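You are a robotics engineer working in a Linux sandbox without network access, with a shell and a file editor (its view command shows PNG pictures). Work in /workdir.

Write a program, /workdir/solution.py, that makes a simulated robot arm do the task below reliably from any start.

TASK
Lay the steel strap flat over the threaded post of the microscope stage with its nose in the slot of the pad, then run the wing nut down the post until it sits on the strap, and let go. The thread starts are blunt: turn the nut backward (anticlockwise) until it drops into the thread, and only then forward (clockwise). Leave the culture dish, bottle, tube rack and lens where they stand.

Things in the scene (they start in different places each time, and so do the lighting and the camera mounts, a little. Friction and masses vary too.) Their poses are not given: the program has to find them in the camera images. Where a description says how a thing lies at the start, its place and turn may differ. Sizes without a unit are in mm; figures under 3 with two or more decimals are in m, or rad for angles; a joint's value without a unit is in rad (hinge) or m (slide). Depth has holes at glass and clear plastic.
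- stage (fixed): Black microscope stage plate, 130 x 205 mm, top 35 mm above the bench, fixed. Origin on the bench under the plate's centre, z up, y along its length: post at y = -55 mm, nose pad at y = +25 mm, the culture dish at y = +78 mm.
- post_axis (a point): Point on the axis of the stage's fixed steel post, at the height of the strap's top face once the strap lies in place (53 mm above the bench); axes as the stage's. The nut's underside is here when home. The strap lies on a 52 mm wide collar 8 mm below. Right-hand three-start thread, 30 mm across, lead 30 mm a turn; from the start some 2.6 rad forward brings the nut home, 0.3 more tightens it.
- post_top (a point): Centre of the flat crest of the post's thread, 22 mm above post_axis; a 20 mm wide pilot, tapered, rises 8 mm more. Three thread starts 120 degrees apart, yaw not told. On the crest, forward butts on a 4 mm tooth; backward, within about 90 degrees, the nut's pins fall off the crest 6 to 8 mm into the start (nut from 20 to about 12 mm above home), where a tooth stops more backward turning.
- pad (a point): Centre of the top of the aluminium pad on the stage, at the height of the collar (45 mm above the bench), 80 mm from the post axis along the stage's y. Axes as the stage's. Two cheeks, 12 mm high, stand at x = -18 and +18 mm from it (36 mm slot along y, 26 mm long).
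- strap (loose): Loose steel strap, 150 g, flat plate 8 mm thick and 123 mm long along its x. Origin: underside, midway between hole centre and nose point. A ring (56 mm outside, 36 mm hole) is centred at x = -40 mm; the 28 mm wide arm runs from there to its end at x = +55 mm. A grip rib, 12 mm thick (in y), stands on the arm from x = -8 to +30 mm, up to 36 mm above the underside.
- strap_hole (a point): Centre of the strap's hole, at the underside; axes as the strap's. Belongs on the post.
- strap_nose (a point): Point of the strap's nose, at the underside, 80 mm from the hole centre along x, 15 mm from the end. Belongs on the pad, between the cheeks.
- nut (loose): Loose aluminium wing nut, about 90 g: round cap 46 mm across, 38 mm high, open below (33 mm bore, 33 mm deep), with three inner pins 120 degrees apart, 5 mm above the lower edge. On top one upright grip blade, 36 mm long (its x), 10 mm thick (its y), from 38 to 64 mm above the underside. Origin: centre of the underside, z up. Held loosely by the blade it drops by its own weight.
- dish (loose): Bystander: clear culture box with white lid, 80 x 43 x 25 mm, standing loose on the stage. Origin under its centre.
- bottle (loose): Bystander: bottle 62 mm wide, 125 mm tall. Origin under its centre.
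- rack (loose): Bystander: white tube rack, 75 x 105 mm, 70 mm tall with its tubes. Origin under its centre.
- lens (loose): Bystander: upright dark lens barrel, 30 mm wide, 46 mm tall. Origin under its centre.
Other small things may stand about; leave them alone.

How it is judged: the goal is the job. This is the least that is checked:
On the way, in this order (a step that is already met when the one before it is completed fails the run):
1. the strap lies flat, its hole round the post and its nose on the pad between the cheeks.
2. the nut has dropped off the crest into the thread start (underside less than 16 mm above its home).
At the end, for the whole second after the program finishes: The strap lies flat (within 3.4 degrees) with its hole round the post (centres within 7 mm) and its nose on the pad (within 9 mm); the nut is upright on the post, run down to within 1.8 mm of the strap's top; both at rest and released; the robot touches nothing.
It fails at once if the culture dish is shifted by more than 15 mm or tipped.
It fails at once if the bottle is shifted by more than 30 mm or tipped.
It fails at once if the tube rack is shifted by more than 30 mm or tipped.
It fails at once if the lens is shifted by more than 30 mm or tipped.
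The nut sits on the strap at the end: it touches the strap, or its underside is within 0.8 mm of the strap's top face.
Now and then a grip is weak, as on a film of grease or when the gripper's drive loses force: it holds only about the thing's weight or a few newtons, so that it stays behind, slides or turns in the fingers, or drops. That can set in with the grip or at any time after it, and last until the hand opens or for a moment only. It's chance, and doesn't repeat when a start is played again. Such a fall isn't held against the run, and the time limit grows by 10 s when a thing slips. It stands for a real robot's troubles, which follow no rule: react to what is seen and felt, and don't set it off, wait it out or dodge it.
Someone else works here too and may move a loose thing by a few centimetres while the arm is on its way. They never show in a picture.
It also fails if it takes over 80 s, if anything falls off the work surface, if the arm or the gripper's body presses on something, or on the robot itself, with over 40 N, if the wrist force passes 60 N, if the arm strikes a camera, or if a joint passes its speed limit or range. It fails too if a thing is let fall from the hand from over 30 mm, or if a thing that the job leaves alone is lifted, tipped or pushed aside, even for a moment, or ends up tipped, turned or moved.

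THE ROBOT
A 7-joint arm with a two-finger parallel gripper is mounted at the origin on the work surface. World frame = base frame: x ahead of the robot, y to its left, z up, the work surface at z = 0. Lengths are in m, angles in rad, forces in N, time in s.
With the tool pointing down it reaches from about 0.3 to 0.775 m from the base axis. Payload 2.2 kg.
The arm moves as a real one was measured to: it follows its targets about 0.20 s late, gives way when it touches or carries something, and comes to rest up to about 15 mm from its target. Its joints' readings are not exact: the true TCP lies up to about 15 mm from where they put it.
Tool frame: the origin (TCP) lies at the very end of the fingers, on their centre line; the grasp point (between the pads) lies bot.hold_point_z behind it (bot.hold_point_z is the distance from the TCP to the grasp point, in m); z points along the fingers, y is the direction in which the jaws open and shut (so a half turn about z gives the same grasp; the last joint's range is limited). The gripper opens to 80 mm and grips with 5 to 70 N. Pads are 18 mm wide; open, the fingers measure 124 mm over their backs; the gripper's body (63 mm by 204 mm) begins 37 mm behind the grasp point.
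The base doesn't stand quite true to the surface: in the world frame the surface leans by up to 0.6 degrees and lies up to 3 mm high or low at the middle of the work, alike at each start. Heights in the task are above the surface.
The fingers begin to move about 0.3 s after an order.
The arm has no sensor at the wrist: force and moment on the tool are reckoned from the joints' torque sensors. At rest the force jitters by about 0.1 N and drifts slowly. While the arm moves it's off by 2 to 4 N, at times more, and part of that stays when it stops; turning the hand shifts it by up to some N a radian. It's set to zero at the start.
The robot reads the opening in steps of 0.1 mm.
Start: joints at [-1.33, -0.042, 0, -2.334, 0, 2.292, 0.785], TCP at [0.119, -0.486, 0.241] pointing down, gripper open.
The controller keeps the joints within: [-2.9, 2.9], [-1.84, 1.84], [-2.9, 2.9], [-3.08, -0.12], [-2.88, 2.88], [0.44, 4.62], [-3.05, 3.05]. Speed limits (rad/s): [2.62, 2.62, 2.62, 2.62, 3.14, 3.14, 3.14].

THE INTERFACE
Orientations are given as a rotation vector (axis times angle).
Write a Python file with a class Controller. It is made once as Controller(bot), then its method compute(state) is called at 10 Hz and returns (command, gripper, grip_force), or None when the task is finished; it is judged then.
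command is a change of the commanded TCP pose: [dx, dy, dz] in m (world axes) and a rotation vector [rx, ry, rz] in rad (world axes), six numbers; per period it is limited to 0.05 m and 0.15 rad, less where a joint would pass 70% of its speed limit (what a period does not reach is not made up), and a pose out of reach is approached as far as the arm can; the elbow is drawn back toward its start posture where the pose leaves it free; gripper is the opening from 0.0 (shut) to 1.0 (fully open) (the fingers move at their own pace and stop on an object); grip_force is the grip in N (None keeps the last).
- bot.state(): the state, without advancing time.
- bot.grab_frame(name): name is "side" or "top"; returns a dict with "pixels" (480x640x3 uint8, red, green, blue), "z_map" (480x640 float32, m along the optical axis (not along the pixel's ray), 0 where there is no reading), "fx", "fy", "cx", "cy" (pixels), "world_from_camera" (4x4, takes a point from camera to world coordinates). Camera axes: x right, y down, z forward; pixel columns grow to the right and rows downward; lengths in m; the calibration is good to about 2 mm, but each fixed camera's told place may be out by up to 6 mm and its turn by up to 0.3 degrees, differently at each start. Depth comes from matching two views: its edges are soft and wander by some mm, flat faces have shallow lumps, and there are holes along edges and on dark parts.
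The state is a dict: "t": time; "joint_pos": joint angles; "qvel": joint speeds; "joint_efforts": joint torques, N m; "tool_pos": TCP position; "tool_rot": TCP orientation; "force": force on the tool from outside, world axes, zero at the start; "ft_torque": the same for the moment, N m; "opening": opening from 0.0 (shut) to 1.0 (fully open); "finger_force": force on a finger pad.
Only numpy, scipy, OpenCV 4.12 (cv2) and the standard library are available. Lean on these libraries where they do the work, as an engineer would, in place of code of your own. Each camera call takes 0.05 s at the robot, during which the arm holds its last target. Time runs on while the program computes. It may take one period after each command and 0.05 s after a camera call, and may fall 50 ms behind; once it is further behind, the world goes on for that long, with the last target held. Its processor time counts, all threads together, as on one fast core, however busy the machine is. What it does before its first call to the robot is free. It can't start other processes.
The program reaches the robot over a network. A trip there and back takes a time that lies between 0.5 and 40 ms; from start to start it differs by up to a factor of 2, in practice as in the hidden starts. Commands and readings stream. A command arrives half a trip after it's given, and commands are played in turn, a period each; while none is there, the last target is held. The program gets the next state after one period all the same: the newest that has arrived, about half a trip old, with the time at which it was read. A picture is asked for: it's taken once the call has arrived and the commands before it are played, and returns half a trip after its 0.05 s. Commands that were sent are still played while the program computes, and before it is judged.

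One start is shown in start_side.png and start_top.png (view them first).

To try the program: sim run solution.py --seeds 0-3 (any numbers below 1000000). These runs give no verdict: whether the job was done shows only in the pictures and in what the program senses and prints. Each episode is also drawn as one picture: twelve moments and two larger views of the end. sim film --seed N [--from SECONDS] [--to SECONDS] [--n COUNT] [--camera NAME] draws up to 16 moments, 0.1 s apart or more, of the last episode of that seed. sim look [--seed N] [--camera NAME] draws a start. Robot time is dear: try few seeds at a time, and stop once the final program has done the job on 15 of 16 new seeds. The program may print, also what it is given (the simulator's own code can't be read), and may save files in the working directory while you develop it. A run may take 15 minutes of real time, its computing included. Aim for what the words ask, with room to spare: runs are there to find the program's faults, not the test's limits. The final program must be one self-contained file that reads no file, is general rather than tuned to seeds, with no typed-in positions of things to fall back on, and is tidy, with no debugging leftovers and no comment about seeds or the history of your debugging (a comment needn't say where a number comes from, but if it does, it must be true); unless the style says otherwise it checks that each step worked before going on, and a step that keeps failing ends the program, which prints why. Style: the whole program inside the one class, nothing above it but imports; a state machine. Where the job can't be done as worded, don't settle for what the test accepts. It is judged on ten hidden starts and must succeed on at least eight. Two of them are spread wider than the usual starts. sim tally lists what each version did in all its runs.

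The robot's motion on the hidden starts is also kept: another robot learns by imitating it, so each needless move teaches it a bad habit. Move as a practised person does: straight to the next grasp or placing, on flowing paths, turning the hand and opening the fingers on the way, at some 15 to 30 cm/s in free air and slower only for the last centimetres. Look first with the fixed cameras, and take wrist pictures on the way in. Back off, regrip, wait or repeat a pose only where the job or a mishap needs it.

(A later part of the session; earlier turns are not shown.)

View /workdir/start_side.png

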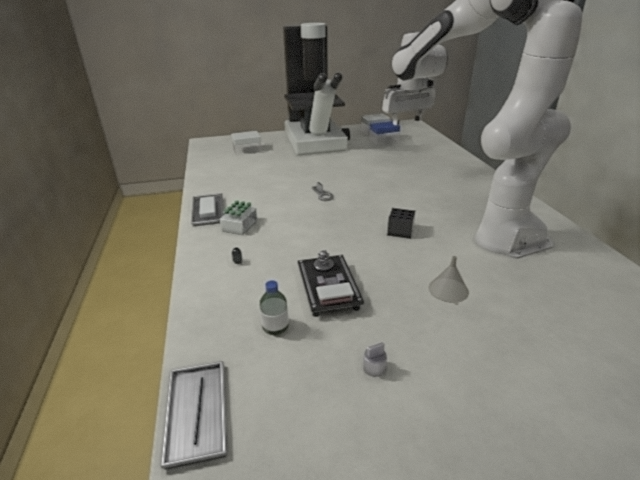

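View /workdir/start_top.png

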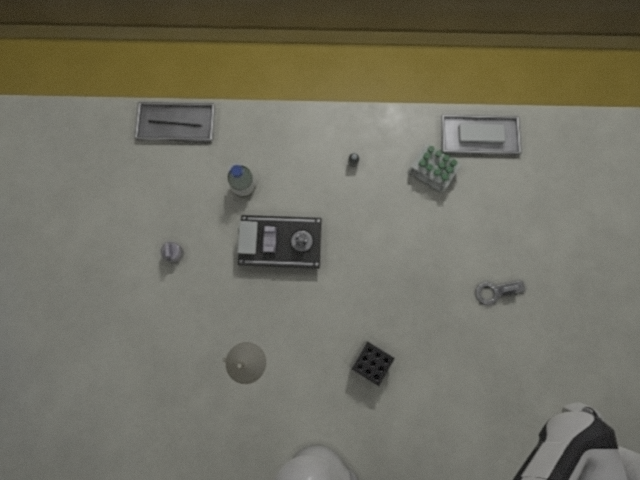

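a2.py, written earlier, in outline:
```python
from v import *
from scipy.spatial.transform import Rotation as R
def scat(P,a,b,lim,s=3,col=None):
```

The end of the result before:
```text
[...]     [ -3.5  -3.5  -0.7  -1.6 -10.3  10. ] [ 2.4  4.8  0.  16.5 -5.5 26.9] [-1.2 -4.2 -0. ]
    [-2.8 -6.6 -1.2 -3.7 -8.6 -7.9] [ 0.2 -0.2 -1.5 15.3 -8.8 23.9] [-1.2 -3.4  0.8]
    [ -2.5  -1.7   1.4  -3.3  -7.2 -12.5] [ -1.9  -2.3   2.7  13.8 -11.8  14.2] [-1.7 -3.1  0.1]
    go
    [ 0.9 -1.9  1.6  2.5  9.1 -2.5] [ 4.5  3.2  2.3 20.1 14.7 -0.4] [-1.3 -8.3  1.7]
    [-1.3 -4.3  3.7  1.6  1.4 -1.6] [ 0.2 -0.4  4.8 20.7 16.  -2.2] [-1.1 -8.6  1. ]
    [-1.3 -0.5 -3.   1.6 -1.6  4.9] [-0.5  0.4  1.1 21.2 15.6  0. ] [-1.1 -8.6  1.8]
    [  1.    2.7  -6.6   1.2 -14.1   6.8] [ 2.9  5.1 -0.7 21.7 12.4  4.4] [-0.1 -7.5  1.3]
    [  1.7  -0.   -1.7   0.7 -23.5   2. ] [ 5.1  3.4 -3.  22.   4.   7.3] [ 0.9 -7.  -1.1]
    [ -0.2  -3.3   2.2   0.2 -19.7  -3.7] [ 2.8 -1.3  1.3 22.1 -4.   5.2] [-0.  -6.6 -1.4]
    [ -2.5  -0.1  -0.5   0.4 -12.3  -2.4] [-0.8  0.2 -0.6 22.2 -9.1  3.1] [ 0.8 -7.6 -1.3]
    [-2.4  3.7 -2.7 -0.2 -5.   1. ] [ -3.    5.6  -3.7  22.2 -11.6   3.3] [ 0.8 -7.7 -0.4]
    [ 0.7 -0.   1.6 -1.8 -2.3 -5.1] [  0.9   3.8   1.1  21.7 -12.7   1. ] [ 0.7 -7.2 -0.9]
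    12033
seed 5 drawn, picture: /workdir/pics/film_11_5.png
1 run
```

```bash
cd /workdir; which gcc cc g++ clang; cat > model.py <<'E'
import pickle,numpy as np
from scipy.spatial.transform import Rotation as R
from scipy.optimize import least_squares
np.set_printoptions(precision=3,suppress=True,linewidth=200)
DH=[(0,.333,0),(0,0,-1),(0,.316,1),(.0825,0,1),(-.0825,.384,-1),(0,0,1),(.088,0,1)]
MS=[4.97,.65,3.23,3.59,1.23,1.67,1.5];CM=np.array([[0,0,-.05],[0,-.03,0],[.028,.039,-.067],[-.053,.104,.027],[-.012,.041,-.038],[.06,-.014,-.01],[0,0,.1]]);IN=[.01,.02,.03,.025,.025,.004,.005]
Q0=np.array([-1.33,-.042,0,-2.334,0,2.292,.785])
def down(y): return R.from_euler('z',y)*R.from_euler('x',np.pi)
def fk(q,dyn=False):
    p=np.zeros(3);M=np.eye(3);O=[];Z=[];C=[]
    for (a,d,s),t,cm in zip(DH,q,CM):
        c=1-abs(s);ct,st=np.cos(t),np.sin(t)
        p=p+a*M[:,0]; M=M@np.array([[ct,-st,0],[c*st,c*ct,-s],[s*st,s*ct,c]]); p=p+d*M[:,2]; O.append(p);Z.append(M[:,2]);C.append(p+M@cm)
    p=p+.2192*M[:,2]; O=np.array(O);Z=np.array(Z); J=np.vstack([np.cross(Z,p-O).T,Z.T])
    Rt=M@np.array([[.70710678,.70710678,0],[-.70710678,.70710678,0],[0,0,1]])
    if not dyn: return p,Rt,J
    H=np.zeros((7,7));g=np.zeros(7)
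    for i in range(7):
        Jv=np.cross(Z[:i+1],C[i]-O[:i+1]); H[:i+1,:i+1]+=MS[i]*Jv@Jv.T+IN[i]*Z[:i+1]@Z[:i+1].T; g[:i+1]+=MS[i]*9.81*Jv[:,2]
    return p,Rt,J,H,g
def ik(q,p,Rm,kn,w=np.ones(7)):
    J=fk(q)[2]; q=q+kn*(np.eye(7)-np.linalg.pinv(J)@J)@(w*(Q0-q))
    for i in range(2):
        a,b,J=fk(q); q=q+np.linalg.pinv(J)@np.r_[p-a,R.from_matrix(Rm@b.T).as_rotvec()]
    return q
def data():
    out=[]
    log,_=pickle.load(open('data/r1_12184.pkl','rb')); out.append([(s,p,R.from_rotvec(r).as_matrix()) for s,p,r in log])
    log=pickle.load(open('data/e2_12033.pkl','rb')); cr=R.from_rotvec(log[0][0]['tool_rot']); L=[]
    for s,r,e,u in log:
        c=(R.from_rotvec(u[3:])*down(r[3])*cr.inv()).as_rotvec(); c*=min(1,.149/max(np.linalg.norm(c),1e-9)); cr=R.from_rotvec(c)*cr; L.append((s,r[:3]+u[:3],cr.as_matrix()))
    return out+[L]
if __name__=='__main__':
    D=data()
    for kn in(0,.02,.05,.08,.1,.15,.2,.3):
        r=[]
        for L in D:
            q=Q0.copy();Q=[]
            for s,p,Rm in L: q=ik(q,p,Rm,kn);Q.append(q)
            r.append(np.sqrt(np.mean((np.array(Q)[:-3]-np.array([l[0]['joint_pos'] for l in L])[3:])**2,0)))
        print(kn,*r)
E
python3 model.py
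```

```text
0 [0.601 0.071 0.606 0.021 0.246 0.032 0.183] [0.565 0.044 0.571 0.024 0.165 0.023 0.12 ]
0.02 [0.56  0.061 0.565 0.02  0.222 0.029 0.167] [0.638 0.054 0.645 0.024 0.195 0.025 0.14 ]
0.05 [0.558 0.06  0.563 0.02  0.221 0.028 0.166] [0.633 0.053 0.641 0.024 0.193 0.025 0.139]
0.08 [0.557 0.06  0.562 0.02  0.22  0.028 0.166] [0.632 0.053 0.64  0.024 0.193 0.025 0.139]
0.1 [0.557 0.06  0.562 0.02  0.22  0.028 0.166] [0.632 0.053 0.64  0.024 0.193 0.025 0.139]
0.15 [0.557 0.06  0.562 0.02  0.22  0.028 0.165] [0.632 0.053 0.64  0.024 0.194 0.025 0.139]
0.2 [0.557 0.06  0.562 0.02  0.22  0.028 0.165] [0.633 0.053 0.64  0.024 0.194 0.025 0.14 ]
0.3 [0.557 0.06  0.562 0.02  0.22  0.028 0.165] [0.633 0.053 0.641 0.024 0.194 0.025 0.14 ]
which: no gcc in (/usr/local/sbin:/usr/local/bin:/usr/sbin:/usr/bin:/sbin:/bin)
which: no cc in (/usr/local/sbin:/usr/local/bin:/usr/sbin:/usr/bin:/sbin:/bin)
which: no g++ in (/usr/local/sbin:/usr/local/bin:/usr/sbin:/usr/bin:/sbin:/bin)
which: no clang in (/usr/local/sbin:/usr/local/bin:/usr/sbin:/usr/bin:/sbin:/bin)
```

```bash
cd /workdir; cat > a4.py <<'E'
from model import *
D=data()
for w in([0,0,1,0,0,0,0],[0,0,1,0,1,0,0],[0,1,1,1,1,1,0]):
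    for kn in(.02,.05,.1,.15,.2):
        r=[]
        for L in D:
            q=Q0.copy();Q=[]
            for s,p,Rm in L: q=ik(q,p,Rm,kn,np.array(w));Q.append(q)
            r.append(np.sqrt(np.mean((np.array(Q)[:-3]-np.array([l[0]['joint_pos'] for l in L])[3:])**2,0)))
        print(w,kn,*r)
print(np.array([[l[0]['t'],*l[0]['joint_pos']] for l in D[0][10:100:2]]))
E
python3 a4.py
```

```text
[0, 0, 1, 0, 0, 0, 0] 0.02 [0.16  0.016 0.163 0.016 0.059 0.013 0.052] [0.143 0.024 0.145 0.024 0.041 0.021 0.045]
[0, 0, 1, 0, 0, 0, 0] 0.05 [0.037 0.012 0.039 0.016 0.024 0.013 0.026] [0.041 0.023 0.042 0.024 0.025 0.021 0.039]
[0, 0, 1, 0, 0, 0, 0] 0.1 [0.024 0.012 0.022 0.015 0.021 0.013 0.022] [0.031 0.023 0.03  0.024 0.025 0.021 0.038]
[0, 0, 1, 0, 0, 0, 0] 0.15 [0.046 0.011 0.044 0.015 0.024 0.013 0.023] [0.063 0.023 0.062 0.024 0.027 0.021 0.039]
[0, 0, 1, 0, 0, 0, 0] 0.2 [0.059 0.011 0.057 0.015 0.026 0.013 0.025] [0.081 0.023 0.08  0.024 0.029 0.021 0.04 ]
[0, 0, 1, 0, 1, 0, 0] 0.02 [0.137 0.015 0.14  0.016 0.052 0.013 0.047] [0.133 0.024 0.135 0.024 0.039 0.021 0.044]
[0, 0, 1, 0, 1, 0, 0] 0.05 [0.025 0.012 0.027 0.015 0.022 0.013 0.024] [0.033 0.023 0.033 0.024 0.025 0.021 0.038]
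[0, 0, 1, 0, 1, 0, 0] 0.1 [0.031 0.012 0.029 0.015 0.022 0.013 0.022] [0.039 0.023 0.037 0.024 0.025 0.021 0.038]
[0, 0, 1, 0, 1, 0, 0] 0.15 [0.052 0.011 0.05  0.015 0.025 0.013 0.024] [0.069 0.023 0.068 0.024 0.028 0.021 0.039]
[0, 0, 1, 0, 1, 0, 0] 0.2 [0.063 0.011 0.061 0.015 0.027 0.013 0.026] [0.086 0.023 0.086 0.024 0.029 0.021 0.04 ]
[0, 1, 1, 1, 1, 1, 0] 0.02 [0.129 0.015 0.132 0.016 0.049 0.013 0.045] [0.129 0.024 0.13  0.024 0.038 0.021 0.044]
[0, 1, 1, 1, 1, 1, 0] 0.05 [0.021 0.012 0.022 0.015 0.022 0.013 0.024] [0.029 0.023 0.03  0.024 0.025 0.021 0.038]
[0, 1, 1, 1, 1, 1, 0] 0.1 [0.034 0.012 0.031 0.015 0.022 0.013 0.022] [0.041 0.023 0.04  0.024 0.026 0.021 0.038]
[0, 1, 1, 1, 1, 1, 0] 0.15 [0.054 0.011 0.052 0.015 0.025 0.013 0.024] [0.071 0.023 0.07  0.024 0.028 0.021 0.039]
[0, 1, 1, 1, 1, 1, 0] 0.2 [0.064 0.011 0.063 0.015 0.027 0.013 0.026] [0.088 0.023 0.087 0.024 0.03  0.021 0.04 ]
[[ 1.433 -1.2   -0.023  0.118 -2.38   0.     2.344  0.84 ]
 [ 1.633 -1.136  0.006  0.163 -2.381 -0.     2.376  0.874]
 [ 1.833 -1.069  0.045  0.202 -2.373 -0.     2.407  0.907]
 [ 2.033 -1.002  0.099  0.229 -2.335 -0.017  2.423  0.94 ]
 [ 2.233 -0.942  0.158  0.241 -2.284 -0.039  2.428  0.968]
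 [ 2.433 -0.894  0.209  0.242 -2.238 -0.055  2.428  0.985]
 [ 2.633 -0.869  0.238  0.239 -2.21  -0.059  2.428  0.989]
 [ 2.833 -0.855  0.245  0.225 -2.202 -0.059  2.428  0.989]
 [ 3.033 -0.842  0.245  0.209 -2.201 -0.059  2.428  0.989]
 [ 3.233 -0.827  0.245  0.195 -2.2   -0.059  2.428  0.989]
 [ 3.433 -0.813  0.245  0.181 -2.2   -0.059  2.428  0.989]
 [ 3.633 -0.801  0.245  0.169 -2.199 -0.059  2.428  0.989]
 [ 4.2   -0.786  0.245  0.155 -2.199 -0.059  2.428  0.989]
 [ 4.4   -0.775  0.245  0.153 -2.199 -0.059  2.428  0.989]
 [ 4.6   -0.744  0.245  0.153 -2.199 -0.059  2.428  0.973]
 [ 4.8   -0.704  0.245  0.162 -2.2   -0.059  2.428  0.94 ]
 [ 5.    -0.663  0.245  0.183 -2.205 -0.059  2.428  0.899]
 [ 5.2   -0.617  0.245  0.206 -2.209 -0.059  2.429  0.853]
 [ 5.4   -0.569  0.245  0.226 -2.209 -0.06   2.429  0.806]
 [ 5.6   -0.522  0.245  0.242 -2.209 -0.066  2.429  0.764]
 [ 5.8   -0.478  0.245  0.25  -2.208 -0.072  2.429  0.728]
 [ 6.    -0.444  0.245  0.251 -2.204 -0.074  2.429  0.7  ]
 [ 6.2   -0.425  0.247  0.25  -2.2   -0.074  2.429  0.685]
 [ 6.4   -0.412  0.248  0.235 -2.198 -0.074  2.429  0.678]
 [ 6.6   -0.397  0.248  0.219 -2.197 -0.074  2.429  0.674]
 [ 6.8   -0.382  0.248  0.204 -2.197 -0.074  2.429  0.672]
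 [ 7.    -0.368  0.248  0.189 -2.196 -0.074  2.429  0.671]
 [ 7.2   -0.355  0.248  0.176 -2.196 -0.074  2.429  0.67 ]
 [ 7.758 -0.34   0.248  0.161 -2.195 -0.074  2.429  0.668]
 [ 7.958 -0.331  0.248  0.15  -2.195 -0.074  2.429  0.669]
 [ 8.158 -0.316  0.248  0.133 -2.195 -0.07   2.429  0.706]
 [ 8.358 -0.296  0.248  0.114 -2.194 -0.063  2.429  0.782]
 [ 8.558 -0.276  0.248  0.093 -2.194 -0.056  2.429  0.881]
 [ 8.758 -0.256  0.248  0.074 -2.194 -0.049  2.429  0.991]
 [ 8.958 -0.237  0.248  0.055 -2.194 -0.042  2.429  1.103]
 [ 9.158 -0.221  0.248  0.039 -2.194 -0.035  2.429  1.209]
 [ 9.358 -0.208  0.248  0.026 -2.194 -0.031  2.429  1.298]
 [ 9.558 -0.2    0.248  0.017 -2.194 -0.027  2.429  1.361]
 [ 9.758 -0.196  0.248  0.013 -2.194 -0.026  2.429  1.391]
 [ 9.958 -0.196  0.248  0.013 -2.194 -0.025  2.429  1.396]
 [10.158 -0.196  0.248  0.013 -2.194 -0.025  2.429  1.397]
 [10.358 -0.196  0.248  0.013 -2.194 -0.025  2.429  1.398]
 [10.558 -0.196  0.248  0.013 -2.194 -0.025  2.429  1.398]
 [10.758 -0.196  0.248  0.013 -2.194 -0.025  2.429  1.398]
 [11.325 -0.196  0.248  0.013 -2.194 -0.025  2.429  1.399]]
```

```bash
cd /workdir; cat > a5.py <<'E'
from model import *
D=data()
def plan(L,kn,w):
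    q=Q0.copy();Q=[]
    for s,p,Rm in L: q=ik(q,p,Rm,kn,np.array(w));Q.append(q)
    return np.array(Q)
def f(x):
    return np.concatenate([(plan(L,x[0],[x[1],1,1,1,x[2],1,x[3]])[:-3]-np.array([l[0]['joint_pos'] for l in L])[3:])[:,2] for L in D])
s=least_squares(f,[.05,0,1,0],diff_step=1e-3,x_scale=[.01,.1,.5,.1],max_nfev=8); print(s.x,s.fun.std())
kn,w=s.x[0],[s.x[1],1,1,1,s.x[2],1,s.x[3]]
dt=.004;S=[]
for L in D:
    t=np.array([l[0]['t'] for l in L]);q=np.array([l[0]['joint_pos'] for l in L]);Q=plan(L,kn,w); dy=[fk(x,1) for x in q]
    S.append((t,q,Q,np.array([d[2] for d in dy]),np.array([d[3] for d in dy]),np.array([d[4] for d in dy])))
names='kq7 kx kr kd7 dx dr arm7 f7 delay gs7'
x0=np.r_[np.log([40,30,50,25,35,25,10,400,15,4,6,5,5,3,2,1,37,2,.2,.2,.2,.2,.1,.1,.1,.8,.8,.8,.8,.6,.5,.4,.05,.03]),np.zeros(7)]
def sim(X,t,q,Q,J,H,g):
    P=np.exp(X);B=len(X);I=np.eye(7)
    x=np.tile(q[0],(B,1));v=np.zeros((B,7));z=v.copy();out=[x.copy()];F=P[:,25:32];xf=x.copy()
    tk=np.c_[t[1:]-.1,t[1:]-1e-6].ravel(); Qk=np.stack([np.vstack([Q0,Q[:-2]]),Q[:-1]],1).reshape(-1,7); tk=np.maximum.accumulate(tk)
    for k in range(len(t)-1):
        Jt=J[k,:3].T@J[k,:3];Jr=J[k,3:].T@J[k,3:]
        K=P[:,:7,None]*I+P[:,7,None,None]*Jt+P[:,8,None,None]*Jr; Dm=P[:,9:16,None]*I+P[:,16,None,None]*Jt+P[:,17,None,None]*Jr
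        n=round((t[k+1]-t[k])/.01);h=(t[k+1]-t[k])/n; M=H[k]+P[:,18:25,None]*I
        A=M+h*Dm+h*h*K; Ad=np.einsum('bii->bi',A)
        ts=t[k]+h*np.arange(1,n+1)[:,None]-P[:,32]; qd=np.stack([np.interp(ts,tk,Qk[:,j]) for j in range(7)],-1)
        for i in range(n):
            xf+=(qd[i]-xf)*(h/(h+P[:,33,None]))
            b=np.einsum('bij,bj->bi',M,v)+h*(np.einsum('bij,bj->bi',K,xf-x)+X[:,34:])
            for it in range(4):
                r=(b-np.einsum('bij,bj->bi',A,v))*.6+Ad*v
                v=np.sign(r)*np.maximum(abs(r)-.6*h*F,0)/Ad
            x=x+h*v
        out.append(x.copy())
    return np.stack(out,1)
def res(X):
    r=[]
    for s in S:
        e=sim(X,*s)-s[1]; c=np.einsum('nij,bnj->bni',s[3],e)*[1,1,1,.25,.25,.25]
        r+=[np.arcsinh(c.reshape(len(X),-1)/.002)*2,np.arcsinh(e[...,[1,3,4,5]].reshape(len(X),-1)*.2/.002)*2]
    return np.hstack(r+[(X-x0)*2]),c
x=x0.copy()
for it in range(14):
    r,c=res(np.vstack([x,x+.02*np.eye(len(x))])); Jx=(r[1:]-r[0]).T/.02
    C=np.array([x-np.linalg.solve(Jx.T@Jx+l*np.eye(len(x)),Jx.T@r[0]) for l in(1,10,100,1e3,1e4)]); rr=(res(C)[0]**2).mean(1); x=C[rr.argmin()]
    print(it,(r[0]**2).mean(),c[0].std(0)*1e3,flush=True)
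P=np.exp(x);print('kq',P[:7],P[7:9],'\nkd',P[9:16],P[16:18],'\narm',P[18:25],'\nf',P[25:32],P[32:34],x[34:]); pickle.dump((x,kn,w),open('data/fit.pkl','wb'))
E
time python3 a5.py
```

```text
[ 0.068 -0.     0.478  0.006] 0.00848158584983063
0 3.57707436336622 [2.95  2.774 2.066 2.474 1.289 5.462]
1 1.311129743966541 [1.011 1.758 1.25  1.263 0.928 5.809]
2 0.5133519380384257 [0.845 1.464 0.949 0.576 0.716 1.624]
3 0.36098695782229817 [0.812 1.44  0.864 0.482 0.683 0.693]
4 0.33481094536891276 [0.838 1.363 0.82  0.464 0.673 0.36 ]
5 0.3297300439029338 [0.803 1.366 0.824 0.449 0.661 0.47 ]
6 0.32377482804060403 [0.819 1.342 0.79  0.449 0.659 0.357]
7 0.32282759374481135 [0.797 1.339 0.811 0.449 0.656 0.406]
8 0.3201461057180215 [0.807 1.326 0.779 0.449 0.653 0.364]
9 0.3198030731645942 [0.806 1.321 0.785 0.448 0.655 0.364]
10 0.31970973764131855 [0.806 1.319 0.786 0.447 0.656 0.37 ]
11 0.3196906835951024 [0.807 1.318 0.786 0.447 0.656 0.369]
12 0.3196849237497336 [0.807 1.318 0.786 0.447 0.656 0.37 ]
13 0.3196831051704122 [0.807 1.318 0.787 0.447 0.656 0.37 ]
kq [92.906 54.172 73.173 41.446 92.64  58.543 21.44 ] [387.426  27.582] 
kd [13.342 12.113 11.233  9.018  5.036  5.982  2.543] [22.086  3.385] 
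arm [0.177 0.099 0.23  0.088 0.082 0.086 0.075] 
f [1.139 1.537 0.662 1.402 3.082 1.431 0.801] [0.099 0.013] [ 0.089  1.393 -0.538 -0.35  -0.03  -0.096 -0.072]

real	0m32.576s
user	0m33.040s
sys	0m0.117s
```

```bash
cd /workdir; cat > a6.py <<'E'
from model import *
import sys
from multiprocessing import Pool
X,kn,w=pickle.load(open('data/fit.pkl','rb'));w=np.array(w)
class Arm:
    def __init__(s,rng,q):
        s.P=np.exp(X[:34]+rng.normal(0,.12,34)); s.g=X[34:]*rng.uniform(.6,1.4,7); s.x=q.copy();s.v=np.zeros(7);s.Q=[q.copy()]*3
    def step(s,p,Rm):
        P=s.P;s.Q=s.Q[1:]+[ik(s.Q[-1],p,Rm,kn,w)]
        _,_,J,H,_=fk(s.x,1);Jt=J[:3].T@J[:3];Jr=J[3:].T@J[3:];h=.01
        K=np.diag(P[:7])+P[7]*Jt+P[8]*Jr;D=np.diag(P[9:16])+P[16]*Jt+P[17]*Jr;M=H+np.diag(P[18:25]);A=M+h*D+h*h*K;Ad=np.diag(A);v=s.v
        for i in range(10):
            qd=s.Q[0]+(s.Q[1]-s.Q[0])*i/10; b=M@v+h*(K@(qd-s.x)+s.g)
            for it in range(4):
                r=(b-A@v)*.6+Ad*v; v=np.sign(r)*np.maximum(abs(r)-.6*h*P[25:32],0)/Ad
            s.x=s.x+h*v
        s.v=v
KQ=np.array([93,54,73,41,93,58,21.]);KX=np.array([390]*3+[28]*3);FR=np.array([1.1,1.5,.7,1.4,3.1,1.4,.8]);G=np.array([0,1.4,-.5,-.35,0,0,0])
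def prof(rng):
    a=np.array([rng.uniform(.42,.55),rng.choice([-1,1])*.28,.1,rng.uniform(0,2)]);b=np.array([rng.uniform(.48,.66),rng.uniform(-.15,.05),.17,1.3])
    L=[a]*15
    def mv(p,T):
        p0=L[-1]
        for u in np.arange(1,T*10+1)/(T*10): L.append(p0+(p-p0)*u*u*(3-2*u))
    mv(a+[0,0,.09,0],.7);mv(b,1.8);mv(b,.4);c=b+np.r_[rng.normal(0,.004,2),-.015,0];n=len(L)
    for i in range(1,5):L.append(b+(c-b)*i/4)
    for i in range(1,15):L.append(c-[0,0,.0025*i,0])
    return np.array(L),n
def trial(par,seed,show=False):
    gam,v0,ke,ki,al,kr,lp=par;rng=np.random.default_rng(seed);L,n=prof(rng);q=Q0.copy()
    for u in np.linspace(0,1,20): q=ik(q,fk(Q0)[0]*(1-u)+L[0,:3]*u,down(-1.33*(1-u)+L[0,3]*u).as_matrix(),.2,w)
    arm=Arm(rng,q);m=L[0].copy();ref=m.copy();ref2=m.copy();I=np.zeros(6);E=[];s=np.zeros(7)
    for k,r in enumerate(L):
        p,Rm,J=fk(arm.x);e=np.r_[m[:3]-p,R.from_matrix(down(m[3]).as_matrix()@Rm.T).as_rotvec()];E.append(e)
        v=(r-ref)/.1;V=np.r_[v[:3],0,0,v[3]];Jp=np.linalg.pinv(J)
        sp=np.linalg.norm((ref-m)[:3])/.15;wt=1/(1+(sp/.08)**2);W=np.r_[1,1,1,kr,kr,kr/(1+((ref-m)[3]/.03)**2)]*wt
        qv=Jp@(V+ke*W*e)+arm.v-Jp@J@arm.v
        s+=lp*(np.tanh(qv/v0)-s)
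        I+=ki*W*e
        u=I+J@np.linalg.solve(np.diag(KQ)+J.T@(KX[:,None]*J),gam*FR*s-G)
        m=m+al*(ref2*.5+ref*.5-m);ref2=ref;ref=r
        arm.step(r[:3]+u[:3],(R.from_rotvec(u[3:])*down(r[3])).as_matrix())
        if show and k>n-8:print(k-n,e*1e3,u*1e3)
    E=np.array(E);return np.sqrt((E[n+7:,:2]**2).sum(1).mean())*1e3,np.sqrt((E[n+7:,3:5]**2).sum(1).mean())*1e3,np.abs(np.diff(E[n-2:,:2],2,axis=0)).mean()*1e3
def cost(par):
    r=np.array([trial(par,s) for s in range(10)]);return np.sqrt((r**2).mean(0))
if __name__=='__main__':
    best=np.array([.9,.015,2,.15,.55,.5,.9]);rng=np.random.default_rng(0);print(cost([0,.02,0,.3,.55,.5,1]),cost(best));bc=9
    with Pool(4) as pl:
        for it in range(14):
            C=[best*np.exp(rng.normal(0,1,7)*[.12,.4,.4,.3,.1,.4,.15]) for _ in range(12)]
            for c in C:c[6]=min(c[6],1)
            rs=np.array(pl.map(cost,C));t=rs@[1,.03,1]
            if t.min()<bc:bc=t.min();best=C[t.argmin()];print(best,rs[t.argmin()],flush=True)
    trial(best,20,1)
E
export OMP_NUM_THREADS=1 OPENBLAS_NUM_THREADS=1; time python3 a6.py
```

```text
[3.364 8.539 0.219] [1.368 4.441 0.208]
[1.007 0.015 4.455 0.159 0.516 0.43  0.764] [1.164 3.417 0.25 ]
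[0.994 0.011 6.863 0.146 0.521 0.306 0.708] [0.869 3.069 0.259]
[ 0.976  0.006 10.358  0.081  0.508  0.282  0.605] [0.861 3.167 0.261]
[0.907 0.006 5.877 0.064 0.67  0.428 0.538] [0.901 3.097 0.191]
[0.938 0.005 3.324 0.06  0.668 0.841 0.591] [0.899 2.629 0.196]
[0.948 0.004 2.076 0.048 0.646 1.446 0.591] [0.898 2.421 0.192]
[1.099 0.004 2.068 0.055 0.694 1.089 0.566] [0.825 2.526 0.2  ]
[1.044 0.005 2.053 0.052 0.649 0.982 0.504] [0.799 2.584 0.181]
[1.044 0.005 2.476 0.051 0.648 0.661 0.506] [0.769 2.722 0.189]
-7 [ 2.619 -0.162 -1.041 -0.804  5.462 39.014] [  5.191   0.308   2.872 -13.152  11.877  27.567]
-6 [ 2.445 -0.742 -0.842 -1.88   4.12  35.   ] [  4.981  -0.856   2.78  -14.27   12.127  26.458]
-5 [ 2.028 -1.253 -0.77  -2.691  2.609 30.008] [ 4.942 -0.198  3.122  3.197  9.557 16.239]
-4 [ 1.386 -1.645 -0.557 -3.225  1.281 24.043] [ 4.521  0.144  4.056 10.399  3.079 11.325]
-3 [ 0.477 -2.389 -0.1   -5.204  0.421 17.714] [ 3.884  0.263  4.921 13.415 -0.291  9.276]
-2 [-0.477 -2.784  0.46  -6.525  0.661 11.346] [ 0.425  0.432  6.769 10.274 -1.543  9.871]
-1 [-0.632 -2.04   0.711 -6.087  0.679  6.615] [-2.168  0.711  7.845 10.236 -1.91   9.241]
0 [-0.297 -0.638  0.882 -4.549  0.188  3.581] [-1.457 -0.169  2.876 -3.368 -6.166 17.438]
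1 [-0.032  0.549  1.142 -2.657 -0.495  1.485] [-1.152  0.161  0.748  1.332 -9.102 15.457]
2 [ 0.005  1.029  0.224 -0.477 -1.278 -0.328] [ -1.021   0.687  -0.191   9.044 -10.982  11.642]
3 [-0.137  1.132 -1.965  2.101 -2.48  -2.003] [ -0.961   0.969  -0.737  12.981 -11.959   9.688]
4 [-0.813  1.018 -3.224  3.612 -2.278 -3.231] [ -0.959   1.191  -1.081  14.781 -12.46    7.809]
5 [-1.408  0.807 -2.916  3.748 -2.124 -4.122] [ -0.995   1.516  -1.298  15.228 -12.724   4.39 ]
6 [-1.515  0.692 -1.441  1.922 -2.634 -3.831] [ -1.07    1.602  -1.4    15.464 -12.94    3.523]
7 [-1.508  0.706  0.025 -0.246 -3.041 -2.391] [ -1.148   1.651  -1.415  15.413 -13.115   3.066]
8 [-1.622  0.606  0.795 -1.343 -2.982 -0.606] [ -1.244   1.557  -1.387  15.47  -13.258   4.23 ]
9 [-1.765  0.396  0.993 -1.789 -2.623  0.501] [ -1.343   1.464  -1.346  15.476 -13.366   5.325]
10 [-1.841  0.207  0.902 -1.865 -2.207  0.956] [ -1.442   1.4    -1.305  15.418 -13.447   6.028]
11 [-1.823  0.133  0.733 -1.897 -1.862  0.606] [ -1.537   1.368  -1.269  15.286 -13.512   6.321]
12 [-1.738  0.184  0.587 -1.908 -1.62  -0.05 ] [ -1.624   1.373  -1.238  15.075 -13.564   6.206]
13 [-1.624  0.281  0.495 -1.884 -1.465 -0.658] [ -1.703   1.421  -1.21   14.79  -13.603   5.629]
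14 [-1.511  0.346  0.446 -1.814 -1.365 -1.048] [ -1.774   1.498  -1.182  14.463 -13.632   4.751]
15 [-1.412  0.348  0.423 -1.683 -1.294 -1.128] [ -1.842   1.554  -1.155  14.176 -13.658   4.093]
16 [-1.329  0.285  0.41  -1.491 -1.237 -0.859] [ -1.911   1.55   -1.129  13.992 -13.688   4.102]
17 [-1.259  0.178  0.396 -1.276 -1.185 -0.403] [ -1.98    1.498  -1.102  13.905 -13.724   4.627]

real	0m47.735s
user	3m1.111s
sys	0m0.079s
```

```bash
cd /workdir; cat > per.py <<'E'
import numpy as np,cv2,pickle,time
from scipy.optimize import least_squares
from scipy.spatial.transform import Rotation
np.set_printoptions(precision=1,suppress=True,linewidth=200)
class P:
    SOLID=-1000
    SHAPES={'stage':np.array([[0,0,65,102.5,SOLID,0,24,35],[0,-55,0,0,SOLID,26,35,45],[0,-55,0,0,SOLID,14,45,75],[0,-55,0,0,SOLID,8,75,82],[0,25,30,13,SOLID,0,35,45],[-24,25,6,13,SOLID,0,45,57],[24,25,6,13,SOLID,0,45,57],[0,78,40,21.5,SOLID,0,35,60]])/1e3,
     'strap':np.array([[-40,0,0,0,18,28,0,8],[17.5,0,37.5,14,SOLID,0,0,8],[11,0,19,6,SOLID,0,8,36]])/1e3,
     'nut':np.array([[0,0,0,0,SOLID,23,0,38],[0,0,18,5,SOLID,0,38,64]])/1e3}
    CELL=.003
    @staticmethod
    def outline(shape,x,y):
        dx=np.abs(x[...,None]-shape[:,0])-shape[:,2];dy=np.abs(y[...,None]-shape[:,1])-shape[:,3]
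        d=np.hypot(np.maximum(dx,0),np.maximum(dy,0))+np.minimum(np.maximum(dx,dy),0)
        return np.maximum(d-shape[:,5],shape[:,4]-d)
    def distance(s,shape,p):
        d=s.outline(shape,p[:,0],p[:,1]);dz=np.maximum(shape[:,6]-p[:,2:],p[:,2:]-shape[:,7])
        return (np.hypot(np.maximum(d,0),np.maximum(dz,0))+np.minimum(np.maximum(d,dz),0)).min(1)
    @staticmethod
    def rz(a): c,s=np.cos(a),np.sin(a);return np.array([[c,-s,0],[s,c,0],[0,0,1]])
    def cloud(s,fs,T=np.eye(4)):
        z=np.array([f['z_map'] for f in fs]);n=(z>0).sum(0);v,u=np.nonzero(n==len(fs));z=z.mean(0)[v,u];f=fs[0]
        T=T@f['world_from_camera'];p=np.c_[(u-f['cx'])/f['fx']*z,(v-f['cy'])/f['fy']*z,z]@T[:3,:3].T+T[:3,3]
        return p[(p[:,0]>.1)&(p[:,0]<.9)&(abs(p[:,1])<.62)&(p[:,2]>-.03)&(p[:,2]<.6)]
    def level(s,p):
        p=p[(p[:,2]<.02)&(p[:,0]>.25)&(p[:,0]<.75)&(abs(p[:,1])<.45)][::7];A=np.c_[p[:,:2],np.ones(len(p))];k=np.ones(len(p),bool)
        for i in range(5):
            c=np.linalg.lstsq(A[k],p[k,2])[0];r=p[:,2]-A@c;k=abs(r)<2.5*r[k].std()
        T=np.eye(4);T[:3,:3]=Rotation.from_rotvec([-c[1],c[0],0]).as_matrix();T[2,3]=-c[2];return T
    def hmap(s,p,lo,hi):
        n=np.ceil((hi-lo)/s.CELL).astype(int);ij=np.round((p[:,:2]-lo)/s.CELL).astype(int);k=((ij>=0)&(ij<n)).all(1)&(p[:,2]<.095)
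        h=np.full(n,-1,np.float32);np.maximum.at(h,tuple(ij[k].T),p[k,2].astype(np.float32));return h
    def search(s,name,p,lo,hi):
        lo=np.array(lo);h=s.hmap(p,lo,np.array(hi));shape=s.SHAPES[name]
        n=int(((np.hypot(abs(shape[:,0])+shape[:,2],abs(shape[:,1])+shape[:,3])+shape[:,5]).max()+.012)/s.CELL)
        x,y=np.mgrid[-n:n+1,-n:n+1]*s.CELL;levels=np.r_[0,np.unique(shape[:,7])]
        match=[np.where(h>-1,np.clip(2-abs(h-l)/(.0025+.06*l),-1,1),0).astype(np.float32) for l in levels];best=(-9,)
        for yaw in np.arange(0,np.pi*(1 if name=='nut' else 2),np.pi/12):
            c,si=np.cos(yaw),np.sin(yaw);d=s.outline(shape,c*x+si*y,c*y-si*x);top=np.where(d<0,shape[:,7],0).max(-1);d=d.min(-1)
            sc=0;tot=0
            for l,m in zip(levels,match):
                k=(top==l)&((d<0)|((d>.003)&(d<.012)));w=np.sqrt(k.sum());tot+=w
                sc=sc+cv2.filter2D(m,-1,k.astype(np.float32)/w,borderType=cv2.BORDER_CONSTANT)
            ij=np.unravel_index(sc.argmax(),sc.shape)
            if sc[ij]/tot>best[0]:best=(sc[ij]/tot,np.r_[lo+np.array(ij)*s.CELL,0,yaw])
        return best
    def fit(s,name,p,pose,bench=True):
        shape=s.SHAPES[name];p=p[(abs(p-pose[:3])<.14).all(1)]
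        for margin in(.012,.007):
            q=p[s.distance(shape,(p-pose[:3])@s.rz(pose[3]))<margin]
            def f(x):
                l=(q-x[:3])@s.rz(x[3]);d=s.distance(shape,l)
                if bench:d=np.where(d<0,d,np.minimum(d,abs(l[:,2])))
                return d
            r=least_squares(f,pose,loss='cauchy',f_scale=.002,x_scale=[1,1,1,20],max_nfev=8,ftol=1e-3,gtol=None);pose=r.x
        return pose
if __name__=='__main__':
  s=P();ims=[];acc={n:[] for n in s.SHAPES}
  for k in range(8):
    fr,_=pickle.load(open(f'data/s{k}.pkl','rb'));T={c:s.level(s.cloud(fr[c])) for c in fr};C={c:s.cloud(fr[c],T[c]) for c in fr};row=[]
    for n in s.SHAPES:
        t=time.time();sc,po=s.search(n,C['top'],(.25,-.55),(.8,.55));t1=time.time();a=s.fit(n,C['top'],po);t2=time.time();b=s.fit(n,C['side'],a);b=s.fit(n,C['side'],b)
        sd=[np.std([s.fit(n,s.cloud([f],T[c]),x) for f in fr[c]],0,ddof=1)*1e3 for c,x in(('top',a),('side',b))]
        print(k,n,'%.2f %.2f %.2f'%(sc,t1-t,t2-t1),a*1e3,(b-a)*1e3,*sd)
        q=(C['top']-a[:3])@s.rz(a[3]);acc[n].append(q[(abs(q)<.13).all(1)])
        g=np.mgrid[-120:120:.5,-120:120:.5].reshape(2,-1).T/1e3
        for c,x in(('top',a),('side',b)):
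            f=fr[c][0];Ti=np.linalg.inv(T[c]@f['world_from_camera'])
            def pr(q): q=(q@s.rz(x[3]).T+x[:3])@Ti[:3,:3].T+Ti[:3,3];return q[:,:2]/q[:,2:]*f['fx']+[f['cx'],f['cy']]
            u,v=pr(np.array([[0,-.04 if n=='stage' else 0,.02]]))[0].astype(int)-32;im=cv2.resize(f['pixels'][v:v+64,u:u+64,::-1],None,fx=5,fy=5,interpolation=cv2.INTER_CUBIC)
            d=s.outline(s.SHAPES[n],*g.T)
            for j,sh in enumerate(s.SHAPES[n]):
                e=g[abs(d[:,j])<.0003][::6]
                for w in (pr(np.c_[e,np.full(len(e),sh[7])])-[u,v]+.5)*5-.5: cv2.circle(im,tuple(np.round(w).astype(int)),0,(0,0,255))
            row.append(im)
    ims.append(np.hstack(row))
  cv2.imwrite('pics/d.png',np.vstack(ims[:5]))
  from a2 import scat
  A=np.vstack(acc['stage']);cv2.imwrite('pics/e.png',np.vstack([scat(A[abs(A[:,0])<.004],1,2,(-120,120,-10,100),5),scat(A[abs(A[:,1]-.025)<.008],0,2,(-120,120,-10,100),5)]))
E
export OMP_NUM_THREADS=1 OPENBLAS_NUM_THREADS=1; python3 per.py
```

View /workdir/pics/d.png

View /workdir/pics/e.png

```text
0 stage 0.71 0.56 0.06 [639.4  64.5  -0.3 528.8] [  2.4 -11.4   0.3   0.6] [0.2 0.2 0.1 7.6] [0.2 0.4 0.2 3.6]
0 strap 0.73 0.27 0.02 [ 570.   344.3    0.4 5250.9] [ 5.1 -9.5 -0.3 -8. ] [ 0.1  0.6  0.2 22.1] [0.1 0.3 0.1 3.9]
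0 nut 0.52 0.11 0.01 [ 530.5 -383.2    0.5 1085.2] [  3.3  -8.1  -0.5 459.7] [ 0.1  0.9  0.3 20.4] [ 0.3  0.8  0.6 82.7]
1 stage 0.61 0.59 0.07 [ 667.2  -92.6   -0.3 5677.1] [-5.3 -4.6  0.8 28.8] [0.4 0.1 0.1 6.9] [0.3 0.1 0.2 5.9]
1 strap 0.72 0.27 0.02 [ 509.5 -286.5   -0.2 5408.7] [  0.2   2.9  -0.5 184.1] [0.4 0.5 0.3 8. ] [ 0.1  0.9  0.5 11.9]
1 nut 0.57 0.12 0.01 [ 565.1  223.     1.2 2151. ] [ -7.2  -1.5  -1.2 -56.9] [ 0.4  1.   0.3 24.6] [ 0.3  0.4  0.2 46.7]
2 stage 0.63 0.55 0.06 [581.4  40.3  -0.   92.6] [-1.3  2.9  0.5 -7.3] [0.1 0.2 0.  4.1] [0.3 0.1 0.1 2.8]
2 strap 0.74 0.26 0.02 [ 426.1  383.3    0.6 2106.4] [-0.7  3.9 -0.8 16.1] [ 0.2  0.6  0.3 14.8] [0.1 0.2 0.2 3.6]
2 nut 0.55 0.11 0.01 [ 549.8 -202.1    1.6  131.4] [-2.9  2.9 -2.3 -1.7] [ 0.7  0.3  0.1 26.1] [ 0.6  0.5  1.4 82.3]
3 stage 0.65 0.55 0.05 [ 631.4  -24.4   -0.  5810. ] [ 3.7  2.3  0.2 -8.3] [0.4 0.2 0.1 3.9] [0.1 0.3 0.2 1.7]
3 strap 0.76 0.26 0.02 [ 534.9 -190.6    0.5 1522.8] [ 2.7  3.8  0.5 52.4] [ 0.2  0.3  0.6 12.2] [ 1.2  0.9  0.7 10.3]
3 nut 0.55 0.11 0.01 [465.7 316.9  -0.  318.3] [ 3.7  5.2  0.3 59.2] [ 0.9  0.6  0.1 26.9] [ 0.4  0.7  0.5 63.7]
4 stage 0.74 0.58 0.05 [ 504.6  -67.2    0.  5750.8] [ 6.5 -0.2  0.1 36.2] [0.6 0.1 0.3 3.6] [0.2 0.1 0.1 7.4]
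4 strap 0.71 0.27 0.02 [ 419.3  366.5    0.1 2264.9] [ 4.  -0.2  0.3  5.6] [ 0.7  0.2  0.3 14.1] [0.4 0.1 0.  4.9]
4 nut 0.58 0.12 0.01 [ 468.9 -277.8    0.  2591.1] [    9.1     2.9     1.9 11612.2] [ 0.3  0.7  0.2 16.8] [ 0.4  0.8  0.9 72.4]
5 stage 0.63 0.57 0.06 [ 579.7   38.1    0.2 6064.6] [  0.7  -0.4  -0.6 -11.3] [0.4 0.4 0.1 3. ] [0.4 0.  0.1 2.6]
5 strap 0.68 0.27 0.02 [ 532.6 -315.8    0.3 2739.3] [ 3.4  1.2  1.2 48.6] [ 0.8  0.2  0.3 13.3] [ 0.3  0.3  1.  53.2]
5 nut 0.56 0.11 0.01 [436.1 296.5  -1.  382.3] [  1.   -2.2   1.1 129.1] [ 0.5  0.6  0.4 12.1] [ 0.3  0.3  0.4 17.9]
6 stage 0.62 0.54 0.07 [ 626.3  -53.2   -0.7 5941.2] [3.5 3.  0.5 9.8] [0.8 0.5 0.3 7.7] [0.3 0.3 0.3 2.7]
6 strap 0.76 0.25 0.02 [ 387.7  232.3    0.5 2951.4] [ 5.4  3.2  0.4 27.5] [0.4 0.2 0.1 1. ] [0.4 0.5 0.1 9.5]
6 nut 0.55 0.11 0.01 [ 552.  -194.4    0.4 2557.3] [ 3.7  4.   0.1 37.9] [ 0.6  0.7  0.7 56.1] [ 0.9  0.1  0.3 23. ]
7 stage 0.62 0.53 0.06 [ 650.    56.9   -0.4 6109.5] [1.7 6.2 0.6 5. ] [0.3 0.2 0.1 2.8] [0.3 0.  0.1 1.8]
7 strap 0.72 0.25 0.02 [ 413.8 -245.6   -0.4 4510.4] [  0.2  10.7   1.3 -87.8] [0.5 0.4 0.2 9.5] [ 0.9  1.   0.8 13.3]
7 nut 0.60 0.11 0.01 [ 353.1  272.2    0.1 1599.5] [  2.9   8.9  -0.  -77.1] [ 0.3  1.2  0.3 46. ] [ 0.1  0.1  0.6 17. ]
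```

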